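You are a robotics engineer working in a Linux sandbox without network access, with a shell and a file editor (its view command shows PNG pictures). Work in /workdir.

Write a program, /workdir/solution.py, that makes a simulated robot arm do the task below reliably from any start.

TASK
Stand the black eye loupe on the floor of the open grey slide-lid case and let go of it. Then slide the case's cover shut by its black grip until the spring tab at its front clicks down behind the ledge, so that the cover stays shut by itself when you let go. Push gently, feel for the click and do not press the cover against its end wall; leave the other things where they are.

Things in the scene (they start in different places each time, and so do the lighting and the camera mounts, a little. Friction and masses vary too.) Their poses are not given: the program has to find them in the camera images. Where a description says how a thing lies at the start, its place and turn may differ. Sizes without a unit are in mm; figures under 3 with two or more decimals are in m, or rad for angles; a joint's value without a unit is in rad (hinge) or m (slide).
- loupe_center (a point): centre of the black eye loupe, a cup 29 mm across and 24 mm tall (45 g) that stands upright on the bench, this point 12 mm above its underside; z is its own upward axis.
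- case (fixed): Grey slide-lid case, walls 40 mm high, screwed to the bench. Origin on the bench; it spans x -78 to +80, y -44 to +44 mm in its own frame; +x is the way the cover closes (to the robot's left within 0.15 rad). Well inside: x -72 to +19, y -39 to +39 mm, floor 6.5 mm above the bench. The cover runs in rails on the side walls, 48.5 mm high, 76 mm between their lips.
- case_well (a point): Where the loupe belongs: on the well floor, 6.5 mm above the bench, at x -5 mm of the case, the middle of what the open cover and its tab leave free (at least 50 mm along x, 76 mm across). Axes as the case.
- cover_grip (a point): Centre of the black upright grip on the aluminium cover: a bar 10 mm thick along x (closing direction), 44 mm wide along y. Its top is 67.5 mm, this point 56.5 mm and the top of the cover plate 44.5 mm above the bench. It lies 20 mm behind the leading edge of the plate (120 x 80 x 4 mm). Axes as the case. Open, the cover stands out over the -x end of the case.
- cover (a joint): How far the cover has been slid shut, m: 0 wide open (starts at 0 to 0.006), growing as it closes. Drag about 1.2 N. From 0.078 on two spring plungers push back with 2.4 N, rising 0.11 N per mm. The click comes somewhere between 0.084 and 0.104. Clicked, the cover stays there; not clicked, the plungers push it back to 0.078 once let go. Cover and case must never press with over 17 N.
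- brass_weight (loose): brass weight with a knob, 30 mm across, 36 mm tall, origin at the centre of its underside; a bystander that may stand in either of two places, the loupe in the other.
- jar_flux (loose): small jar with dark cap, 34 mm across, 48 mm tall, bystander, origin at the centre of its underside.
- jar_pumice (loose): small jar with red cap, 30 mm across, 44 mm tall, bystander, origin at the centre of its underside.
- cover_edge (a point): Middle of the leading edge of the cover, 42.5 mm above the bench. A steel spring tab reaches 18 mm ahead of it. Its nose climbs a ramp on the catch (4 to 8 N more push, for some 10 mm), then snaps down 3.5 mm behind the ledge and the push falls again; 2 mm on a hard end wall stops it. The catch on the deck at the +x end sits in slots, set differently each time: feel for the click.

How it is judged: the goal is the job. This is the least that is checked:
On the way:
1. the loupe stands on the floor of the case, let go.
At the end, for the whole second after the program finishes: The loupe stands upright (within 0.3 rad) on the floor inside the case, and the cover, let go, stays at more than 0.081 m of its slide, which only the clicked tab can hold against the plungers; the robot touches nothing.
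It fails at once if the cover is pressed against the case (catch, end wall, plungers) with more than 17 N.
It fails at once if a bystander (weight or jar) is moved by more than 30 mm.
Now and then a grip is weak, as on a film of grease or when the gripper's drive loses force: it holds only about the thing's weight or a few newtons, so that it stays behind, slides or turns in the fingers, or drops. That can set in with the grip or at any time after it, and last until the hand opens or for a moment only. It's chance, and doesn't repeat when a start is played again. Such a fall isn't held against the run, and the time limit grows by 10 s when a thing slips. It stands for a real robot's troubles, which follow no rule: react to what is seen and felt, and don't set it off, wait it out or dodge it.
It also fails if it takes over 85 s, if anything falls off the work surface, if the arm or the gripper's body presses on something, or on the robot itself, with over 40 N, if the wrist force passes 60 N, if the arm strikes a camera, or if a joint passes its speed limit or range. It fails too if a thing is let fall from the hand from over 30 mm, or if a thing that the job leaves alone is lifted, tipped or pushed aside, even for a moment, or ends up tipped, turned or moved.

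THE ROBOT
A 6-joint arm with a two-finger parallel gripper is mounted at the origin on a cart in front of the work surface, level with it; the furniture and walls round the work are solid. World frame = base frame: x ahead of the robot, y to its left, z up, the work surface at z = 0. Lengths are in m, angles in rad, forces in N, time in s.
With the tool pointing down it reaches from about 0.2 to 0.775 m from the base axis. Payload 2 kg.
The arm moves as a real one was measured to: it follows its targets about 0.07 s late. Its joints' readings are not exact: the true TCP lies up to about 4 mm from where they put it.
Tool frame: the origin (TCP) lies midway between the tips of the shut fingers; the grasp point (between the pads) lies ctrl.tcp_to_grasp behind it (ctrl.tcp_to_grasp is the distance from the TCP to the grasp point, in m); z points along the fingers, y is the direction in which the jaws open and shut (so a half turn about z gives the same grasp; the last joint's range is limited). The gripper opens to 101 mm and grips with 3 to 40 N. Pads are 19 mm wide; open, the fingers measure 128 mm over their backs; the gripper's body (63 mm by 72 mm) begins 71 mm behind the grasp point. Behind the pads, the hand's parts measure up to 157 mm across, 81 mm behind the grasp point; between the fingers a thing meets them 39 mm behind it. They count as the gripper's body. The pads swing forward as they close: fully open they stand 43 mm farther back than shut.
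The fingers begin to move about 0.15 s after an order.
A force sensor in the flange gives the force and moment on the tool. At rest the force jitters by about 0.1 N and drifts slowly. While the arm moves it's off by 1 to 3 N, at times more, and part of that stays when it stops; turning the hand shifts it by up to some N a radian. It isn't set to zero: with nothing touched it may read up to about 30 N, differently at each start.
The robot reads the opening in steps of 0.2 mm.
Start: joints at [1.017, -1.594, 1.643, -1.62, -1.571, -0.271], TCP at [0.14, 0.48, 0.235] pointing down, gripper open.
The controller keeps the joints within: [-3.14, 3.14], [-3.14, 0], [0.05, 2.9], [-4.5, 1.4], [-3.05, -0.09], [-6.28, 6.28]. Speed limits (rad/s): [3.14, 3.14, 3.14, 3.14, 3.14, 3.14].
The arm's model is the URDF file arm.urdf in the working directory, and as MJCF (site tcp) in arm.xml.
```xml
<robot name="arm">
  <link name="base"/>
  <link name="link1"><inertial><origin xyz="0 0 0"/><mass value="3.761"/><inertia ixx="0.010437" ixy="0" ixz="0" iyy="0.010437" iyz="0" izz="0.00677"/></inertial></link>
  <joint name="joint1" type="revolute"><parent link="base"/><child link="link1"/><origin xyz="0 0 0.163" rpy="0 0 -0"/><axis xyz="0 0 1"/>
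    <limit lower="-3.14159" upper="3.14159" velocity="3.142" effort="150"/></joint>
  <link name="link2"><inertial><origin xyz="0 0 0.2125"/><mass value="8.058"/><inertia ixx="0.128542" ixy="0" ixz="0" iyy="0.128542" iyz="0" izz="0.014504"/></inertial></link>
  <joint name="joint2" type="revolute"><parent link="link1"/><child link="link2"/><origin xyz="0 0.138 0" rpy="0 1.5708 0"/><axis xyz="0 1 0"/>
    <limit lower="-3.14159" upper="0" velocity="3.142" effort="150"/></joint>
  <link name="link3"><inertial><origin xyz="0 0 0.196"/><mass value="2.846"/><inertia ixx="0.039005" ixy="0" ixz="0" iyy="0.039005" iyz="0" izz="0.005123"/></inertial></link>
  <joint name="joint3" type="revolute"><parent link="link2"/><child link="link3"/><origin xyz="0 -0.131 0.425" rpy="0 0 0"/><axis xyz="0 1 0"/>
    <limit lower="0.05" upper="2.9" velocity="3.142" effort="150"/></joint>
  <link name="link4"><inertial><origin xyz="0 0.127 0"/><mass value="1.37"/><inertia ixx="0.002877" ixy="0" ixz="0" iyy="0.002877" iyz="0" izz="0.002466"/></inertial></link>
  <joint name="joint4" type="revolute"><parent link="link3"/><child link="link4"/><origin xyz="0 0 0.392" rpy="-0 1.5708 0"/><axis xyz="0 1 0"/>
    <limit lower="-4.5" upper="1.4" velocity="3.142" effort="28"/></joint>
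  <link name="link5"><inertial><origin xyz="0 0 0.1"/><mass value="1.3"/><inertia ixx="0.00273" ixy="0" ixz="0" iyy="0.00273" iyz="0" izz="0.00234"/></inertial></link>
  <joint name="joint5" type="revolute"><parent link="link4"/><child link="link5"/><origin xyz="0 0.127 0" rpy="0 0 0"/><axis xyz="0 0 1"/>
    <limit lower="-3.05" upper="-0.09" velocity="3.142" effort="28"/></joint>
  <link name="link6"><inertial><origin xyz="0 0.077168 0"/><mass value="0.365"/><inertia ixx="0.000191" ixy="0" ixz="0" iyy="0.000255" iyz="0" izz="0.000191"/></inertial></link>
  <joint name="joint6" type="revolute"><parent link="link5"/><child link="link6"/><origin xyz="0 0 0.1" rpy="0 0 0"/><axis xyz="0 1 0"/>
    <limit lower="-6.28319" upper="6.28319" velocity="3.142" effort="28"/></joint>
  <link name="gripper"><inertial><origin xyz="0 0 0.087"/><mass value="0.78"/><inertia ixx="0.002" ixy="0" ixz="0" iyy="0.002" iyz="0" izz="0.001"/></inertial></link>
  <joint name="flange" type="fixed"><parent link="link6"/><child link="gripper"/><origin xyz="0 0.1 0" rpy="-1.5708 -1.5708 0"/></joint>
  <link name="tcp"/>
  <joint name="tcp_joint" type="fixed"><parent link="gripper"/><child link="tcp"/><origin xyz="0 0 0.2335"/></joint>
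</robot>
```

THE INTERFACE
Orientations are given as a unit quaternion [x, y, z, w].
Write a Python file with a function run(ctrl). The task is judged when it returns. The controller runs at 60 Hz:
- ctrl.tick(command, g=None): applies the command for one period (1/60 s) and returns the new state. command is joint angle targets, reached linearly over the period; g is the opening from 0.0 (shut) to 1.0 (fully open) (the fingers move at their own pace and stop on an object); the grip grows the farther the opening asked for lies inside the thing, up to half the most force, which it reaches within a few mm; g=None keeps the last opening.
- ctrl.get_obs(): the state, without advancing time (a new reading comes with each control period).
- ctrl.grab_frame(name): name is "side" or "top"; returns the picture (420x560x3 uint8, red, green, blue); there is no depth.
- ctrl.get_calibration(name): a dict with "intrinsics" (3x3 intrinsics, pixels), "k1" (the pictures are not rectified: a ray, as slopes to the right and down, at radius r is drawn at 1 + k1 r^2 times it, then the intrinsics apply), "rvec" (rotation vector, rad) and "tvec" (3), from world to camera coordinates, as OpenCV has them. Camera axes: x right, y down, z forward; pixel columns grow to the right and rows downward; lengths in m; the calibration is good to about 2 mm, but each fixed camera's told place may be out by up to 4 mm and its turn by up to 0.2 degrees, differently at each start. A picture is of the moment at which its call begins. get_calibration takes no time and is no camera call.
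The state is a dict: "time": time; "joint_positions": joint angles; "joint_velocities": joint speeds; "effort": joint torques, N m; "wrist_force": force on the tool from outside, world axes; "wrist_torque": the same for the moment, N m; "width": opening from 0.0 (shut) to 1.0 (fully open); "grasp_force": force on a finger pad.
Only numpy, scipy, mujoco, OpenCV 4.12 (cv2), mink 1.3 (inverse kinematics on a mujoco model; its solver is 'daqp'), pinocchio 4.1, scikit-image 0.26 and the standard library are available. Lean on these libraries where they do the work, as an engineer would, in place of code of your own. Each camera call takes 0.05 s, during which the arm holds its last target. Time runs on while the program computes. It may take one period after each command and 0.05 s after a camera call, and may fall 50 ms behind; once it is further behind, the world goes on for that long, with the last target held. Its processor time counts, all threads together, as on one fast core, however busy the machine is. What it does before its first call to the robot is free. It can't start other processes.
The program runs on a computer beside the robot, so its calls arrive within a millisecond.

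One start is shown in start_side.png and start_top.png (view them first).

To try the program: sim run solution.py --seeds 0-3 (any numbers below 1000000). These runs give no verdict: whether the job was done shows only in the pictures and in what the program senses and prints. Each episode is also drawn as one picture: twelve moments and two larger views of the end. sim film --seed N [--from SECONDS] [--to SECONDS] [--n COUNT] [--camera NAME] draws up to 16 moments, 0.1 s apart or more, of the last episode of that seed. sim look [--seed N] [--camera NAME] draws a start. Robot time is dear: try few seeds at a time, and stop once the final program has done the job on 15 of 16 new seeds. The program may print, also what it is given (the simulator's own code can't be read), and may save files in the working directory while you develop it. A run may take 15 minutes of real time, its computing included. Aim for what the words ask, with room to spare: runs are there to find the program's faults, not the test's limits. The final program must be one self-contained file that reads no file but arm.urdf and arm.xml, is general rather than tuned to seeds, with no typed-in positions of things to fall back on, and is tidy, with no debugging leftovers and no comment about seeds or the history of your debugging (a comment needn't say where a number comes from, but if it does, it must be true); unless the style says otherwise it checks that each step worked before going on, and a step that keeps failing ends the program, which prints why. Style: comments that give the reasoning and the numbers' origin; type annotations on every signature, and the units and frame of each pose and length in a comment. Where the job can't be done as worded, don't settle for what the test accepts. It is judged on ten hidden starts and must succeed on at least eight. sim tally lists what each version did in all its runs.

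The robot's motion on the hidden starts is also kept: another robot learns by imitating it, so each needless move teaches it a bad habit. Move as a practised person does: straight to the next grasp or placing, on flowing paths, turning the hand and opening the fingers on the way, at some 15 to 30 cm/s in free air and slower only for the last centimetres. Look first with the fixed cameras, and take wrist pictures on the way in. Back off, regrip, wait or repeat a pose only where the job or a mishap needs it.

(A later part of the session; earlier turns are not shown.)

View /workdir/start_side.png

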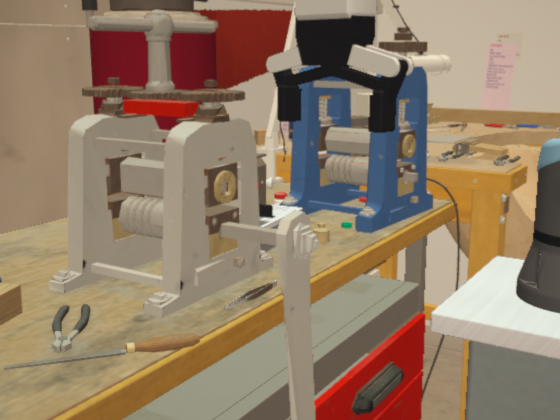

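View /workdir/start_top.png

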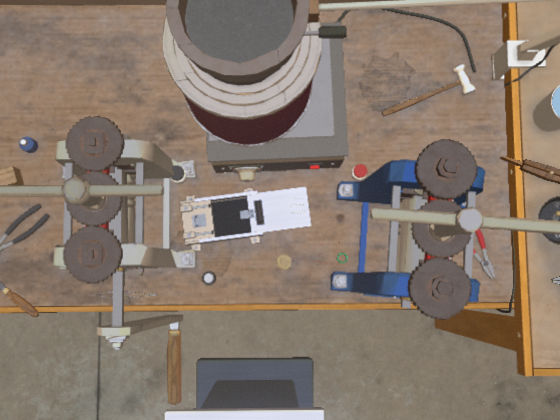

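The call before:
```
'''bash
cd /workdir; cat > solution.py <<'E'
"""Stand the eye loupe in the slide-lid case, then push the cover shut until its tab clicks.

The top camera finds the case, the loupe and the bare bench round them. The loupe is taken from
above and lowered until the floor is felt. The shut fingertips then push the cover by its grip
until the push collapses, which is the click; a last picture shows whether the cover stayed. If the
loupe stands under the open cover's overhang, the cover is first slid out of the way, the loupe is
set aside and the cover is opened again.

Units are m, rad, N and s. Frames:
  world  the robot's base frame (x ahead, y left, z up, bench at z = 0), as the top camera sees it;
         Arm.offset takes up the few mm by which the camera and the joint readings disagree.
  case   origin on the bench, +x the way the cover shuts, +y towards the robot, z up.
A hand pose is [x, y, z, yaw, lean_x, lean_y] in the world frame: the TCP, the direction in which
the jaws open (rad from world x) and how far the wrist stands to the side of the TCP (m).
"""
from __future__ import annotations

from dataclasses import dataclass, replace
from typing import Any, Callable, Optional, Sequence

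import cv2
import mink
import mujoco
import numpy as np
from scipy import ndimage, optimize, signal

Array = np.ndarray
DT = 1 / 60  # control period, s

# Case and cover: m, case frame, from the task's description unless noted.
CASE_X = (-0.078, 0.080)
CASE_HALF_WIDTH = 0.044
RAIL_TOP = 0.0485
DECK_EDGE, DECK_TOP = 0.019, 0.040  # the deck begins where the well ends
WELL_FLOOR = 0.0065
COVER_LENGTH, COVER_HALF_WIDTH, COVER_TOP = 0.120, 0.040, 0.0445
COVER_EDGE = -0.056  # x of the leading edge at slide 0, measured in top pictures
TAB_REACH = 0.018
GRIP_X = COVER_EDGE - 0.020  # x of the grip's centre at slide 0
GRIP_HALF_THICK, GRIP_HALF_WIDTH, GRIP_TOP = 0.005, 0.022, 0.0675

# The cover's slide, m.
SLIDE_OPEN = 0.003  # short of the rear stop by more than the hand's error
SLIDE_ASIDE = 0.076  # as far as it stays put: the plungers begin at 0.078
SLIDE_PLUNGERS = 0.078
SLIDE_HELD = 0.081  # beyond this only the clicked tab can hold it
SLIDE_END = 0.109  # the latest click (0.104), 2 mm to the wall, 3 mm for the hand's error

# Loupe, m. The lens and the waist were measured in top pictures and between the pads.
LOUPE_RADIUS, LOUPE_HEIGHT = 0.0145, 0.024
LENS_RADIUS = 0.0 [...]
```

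View /workdir/m0.png

View /workdir/m1.png

```text
0 -0.0004 [0.451 0.08  0.   ] 0 case 24.9 room 12.8 [0. 0.] False 0.08
1 0.0007 [0.441 0.07  0.   ] 0 case 32.2 room 20.1 [0. 0.] False 0.07
2 0.0021 [0.47  0.063 0.   ] 0 case 65.6 room 24.7 [0. 0.] False 0.07
3 0.0051 [0.449 0.095 0.   ] 5 case 49.6 room 7.8 [0. 0.] False 0.06
4 0.0049 [0.433 0.075 0.   ] -5 case 36.9 room 9.1 [0. 0.] False 0.07
5 0.0007 [ 0.446 -0.171  0.   ] -85 case 7.7 room 9.7 [-0.006  0.   ] False 0.07
6 -0.0004 [ 0.429 -0.092  0.   ] 0 case 14.2 room 13.6 [0. 0.] False 0.07
7 0.0001 [0.434 0.034 0.   ] -40 case 10.1 room 8.9 [0. 0.] False 0.07
8 -0.0001 [ 0.428 -0.102  0.   ] -20 case 9.3 room 9.1 [0. 0.] False 0.07
9 0.0036 [ 0.433 -0.053  0.   ] -25 case 17.8 room 9.8 [0. 0.] False 0.07
10 0.0039 [0.469 0.092 0.   ] 30 case 60.4 room 8.1 [0. 0.] False 0.07
11 UNCOVER None [ 0.408 -0.082  0.   ] 0.0 0.12
12 0.0049 [0.488 0.086 0.   ] 15 case 57.6 room 8.0 [-0.002  0.   ] False 0.07
13 0.0035 [0.423 0.082 0.   ] 0 case 58.1 room 9.5 [0. 0.] False 0.07
14 0.0046 [ 0.466 -0.158  0.   ] -65 case 9.7 room 10.0 [-0.012  0.01 ] False 0.07
15 0.0045 [ 0.451 -0.172  0.   ] -90 case 8.7 room 7.7 [-0.01   0.006] False 0.07
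16 0.0007 [0.453 0.005 0.   ] 10 case 11.1 room 12.4 [0. 0.] False 0.07
17 0.0018 [ 0.464 -0.129  0.   ] 45 case 8.7 room 9.8 [0. 0.] False 0.07
18 0.0032 [ 0.451 -0.094  0.   ] -70 case 8.1 room 8.9 [0. 0.] False 0.06
19 UNCOVER None [ 0.408 -0.088  0.   ] -1.3089969389957472 0.09
20 0.0034 [ 0.411 -0.16   0.   ] -55 case 5.3 room -5.7 [0. 0.] False 0.07
21 0.0029 [ 0.447 -0.041  0.   ] 30 case 16.4 room 11.4 [0. 0.] False 0.07
22 -0.0003 [ 0.434 -0.078  0.   ] 0 case 9.4 room 8.2 [0. 0.] False 0.07
23 0.0031 [0.448 0.065 0.   ] 0 case 34.1 room 24.0 [0. 0.] False 0.07
24 0.0022 [0.425 0.105 0.   ] -55 case 58.6 room 8.3 [0. 0.] False 0.07
25 0.0043 [0.438 0.082 0.   ] 0 case 88.1 room 9.0 [0. 0.] False 0.07
26 -0.0005 [0.444 0.044 0.   ] 0 case 50.8 room 39.4 [0. 0.] False 0.07
27 0.0044 [ 0.444 -0.046  0.   ] -45 case 7.1 room 8.1 [0. 0.] False 0.07
28 0.0011 [0.476 0.109 0.   ] 60 case 52.0 room 4.9 [0. 0.] False 0.07
29 0.0025 [ 0.408 -0.131  0.   ] 0 case 28.2 room 8.5 [0. 0.] False 0.07
30 0.0013 [0.462 0.053 0.   ] 0 case 29.6 room 30.7 [0. 0.] False 0.07
31 0.0013 [0.432 0.022 0.   ] 20 case 8.4 room 10.0 [0. 0.] False 0.07
32 UNCOVER [ 0.411 -0.094  0.   ] [ 0.392 -0.002  0.   ] 1.3089969389957472 0.10
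33 -0.0004 [ 0.444 -0.171  0.   ] -80 case 10.1 room 8.7 [-0.004  0.002] False 0.07
34 0.0012 [ 0.439 -0.101  0.   ] 55 case 9.2 room 9.5 [0. 0.] False 0.07
35 -0.0005 [0.461 0.074 0.   ] 0 case 47.6 room 10.2 [0. 0.] False 0.08
36 0.0023 [ 0.431 -0.037  0.   ] 0 case 22.8 room 10.9 [0. 0.] False 0.07
37 0.0022 [0.469 0.065 0.   ] 0 case 59.0 room 18.2 [0. 0.] False 0.08
38 0.0028 [ 0.418 -0.151  0.   ] -40 case 11.9 room 6.8 [0. 0.] False 0.07
39 0.0012 [ 0.415 -0.128  0.   ] 0 case 30.5 room 10.7 [0. 0.] False 0.07
40 0.0015 [ 0.418 -0.091  0.   ] 20 case 12.4 room 9.7 [0. 0.] False 0.07
41 0.0024 [ 0.466 -0.054  0.   ] -35 case 9.8 room 10.6 [0. 0.] False 0.07
42 0.0046 [ 0.437 -0.012  0.   ] -15 case 10.6 room 10.1 [0. 0.] False 0.07
43 0.0014 [0.446 0.063 0.   ] 0 case 58.2 room 22.2 [0. 0.] False 0.08
44 -0.0003 [ 0.458 -0.074  0.   ] 45 case 8.9 room 9.1 [0. 0.] False 0.08
45 0.0042 [0.451 0.046 0.   ] 0 case 26.5 room 24.8 [0. 0.] False 0.07
46 0.0042 [0.458 0.065 0.   ] 0 case 38.5 room 22.1 [0. 0.] False 0.07
47 -0.0005 [0.46  0.051 0.   ] -45 case 8.8 room 10.0 [0. 0.] False 0.07
48 0.0009 [0.433 0.068 0.   ] 0 case 31.2 room 20.9 [0. 0.] False 0.07
49 UNCOVER [ 0.488 -0.145  0.   ] [ 0.442 -0.114  0.   ] 0.0 0.17
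50 0.0014 [0.418 0.057 0.   ] 0 case 31.2 room 15.2 [0. 0.] False 0.07
51 0.003 [ 0.441 -0.137  0.   ] 0 case 23.3 room 23.2 [0. 0.] False 0.07
52 -0.0001 [ 0.404 -0.149  0.   ] -50 case 5.2 room 0.2 [0. 0.] False 0.07
53 0.0045 [0.44  0.026 0.   ] 30 case 8.6 room 8.8 [0. 0.] False 0.07
54 0.0035 [ 0.44  -0.149  0.   ] -75 case 9.8 room 8.9 [0. 0.] False 0.07
55 0.0026 [ 0.456 -0.115  0.   ] -90 case 4.8 room 5.0 [0. 0.] False 0.07
56 0.0022 [0.474 0.062 0.   ] 0 case 32.7 room 25.6 [0. 0.] False 0.07
57 0.0038 [ 0.457 -0.171  0.   ] -25 case 16.5 room 8.7 [-0.014  0.008] False 0.07
58 UNCOVER None [ 0.428 -0.15   0.   ] 0.0 0.15
59 UNCOVER None [ 0.406 -0.138  0.   ] -0.7853981633974483 0.10
0.07625000000000001 True
0.09425000000000003 True
0.08575000000000002 True
0.08975000000000002 True
0.08250000000000002 True
```

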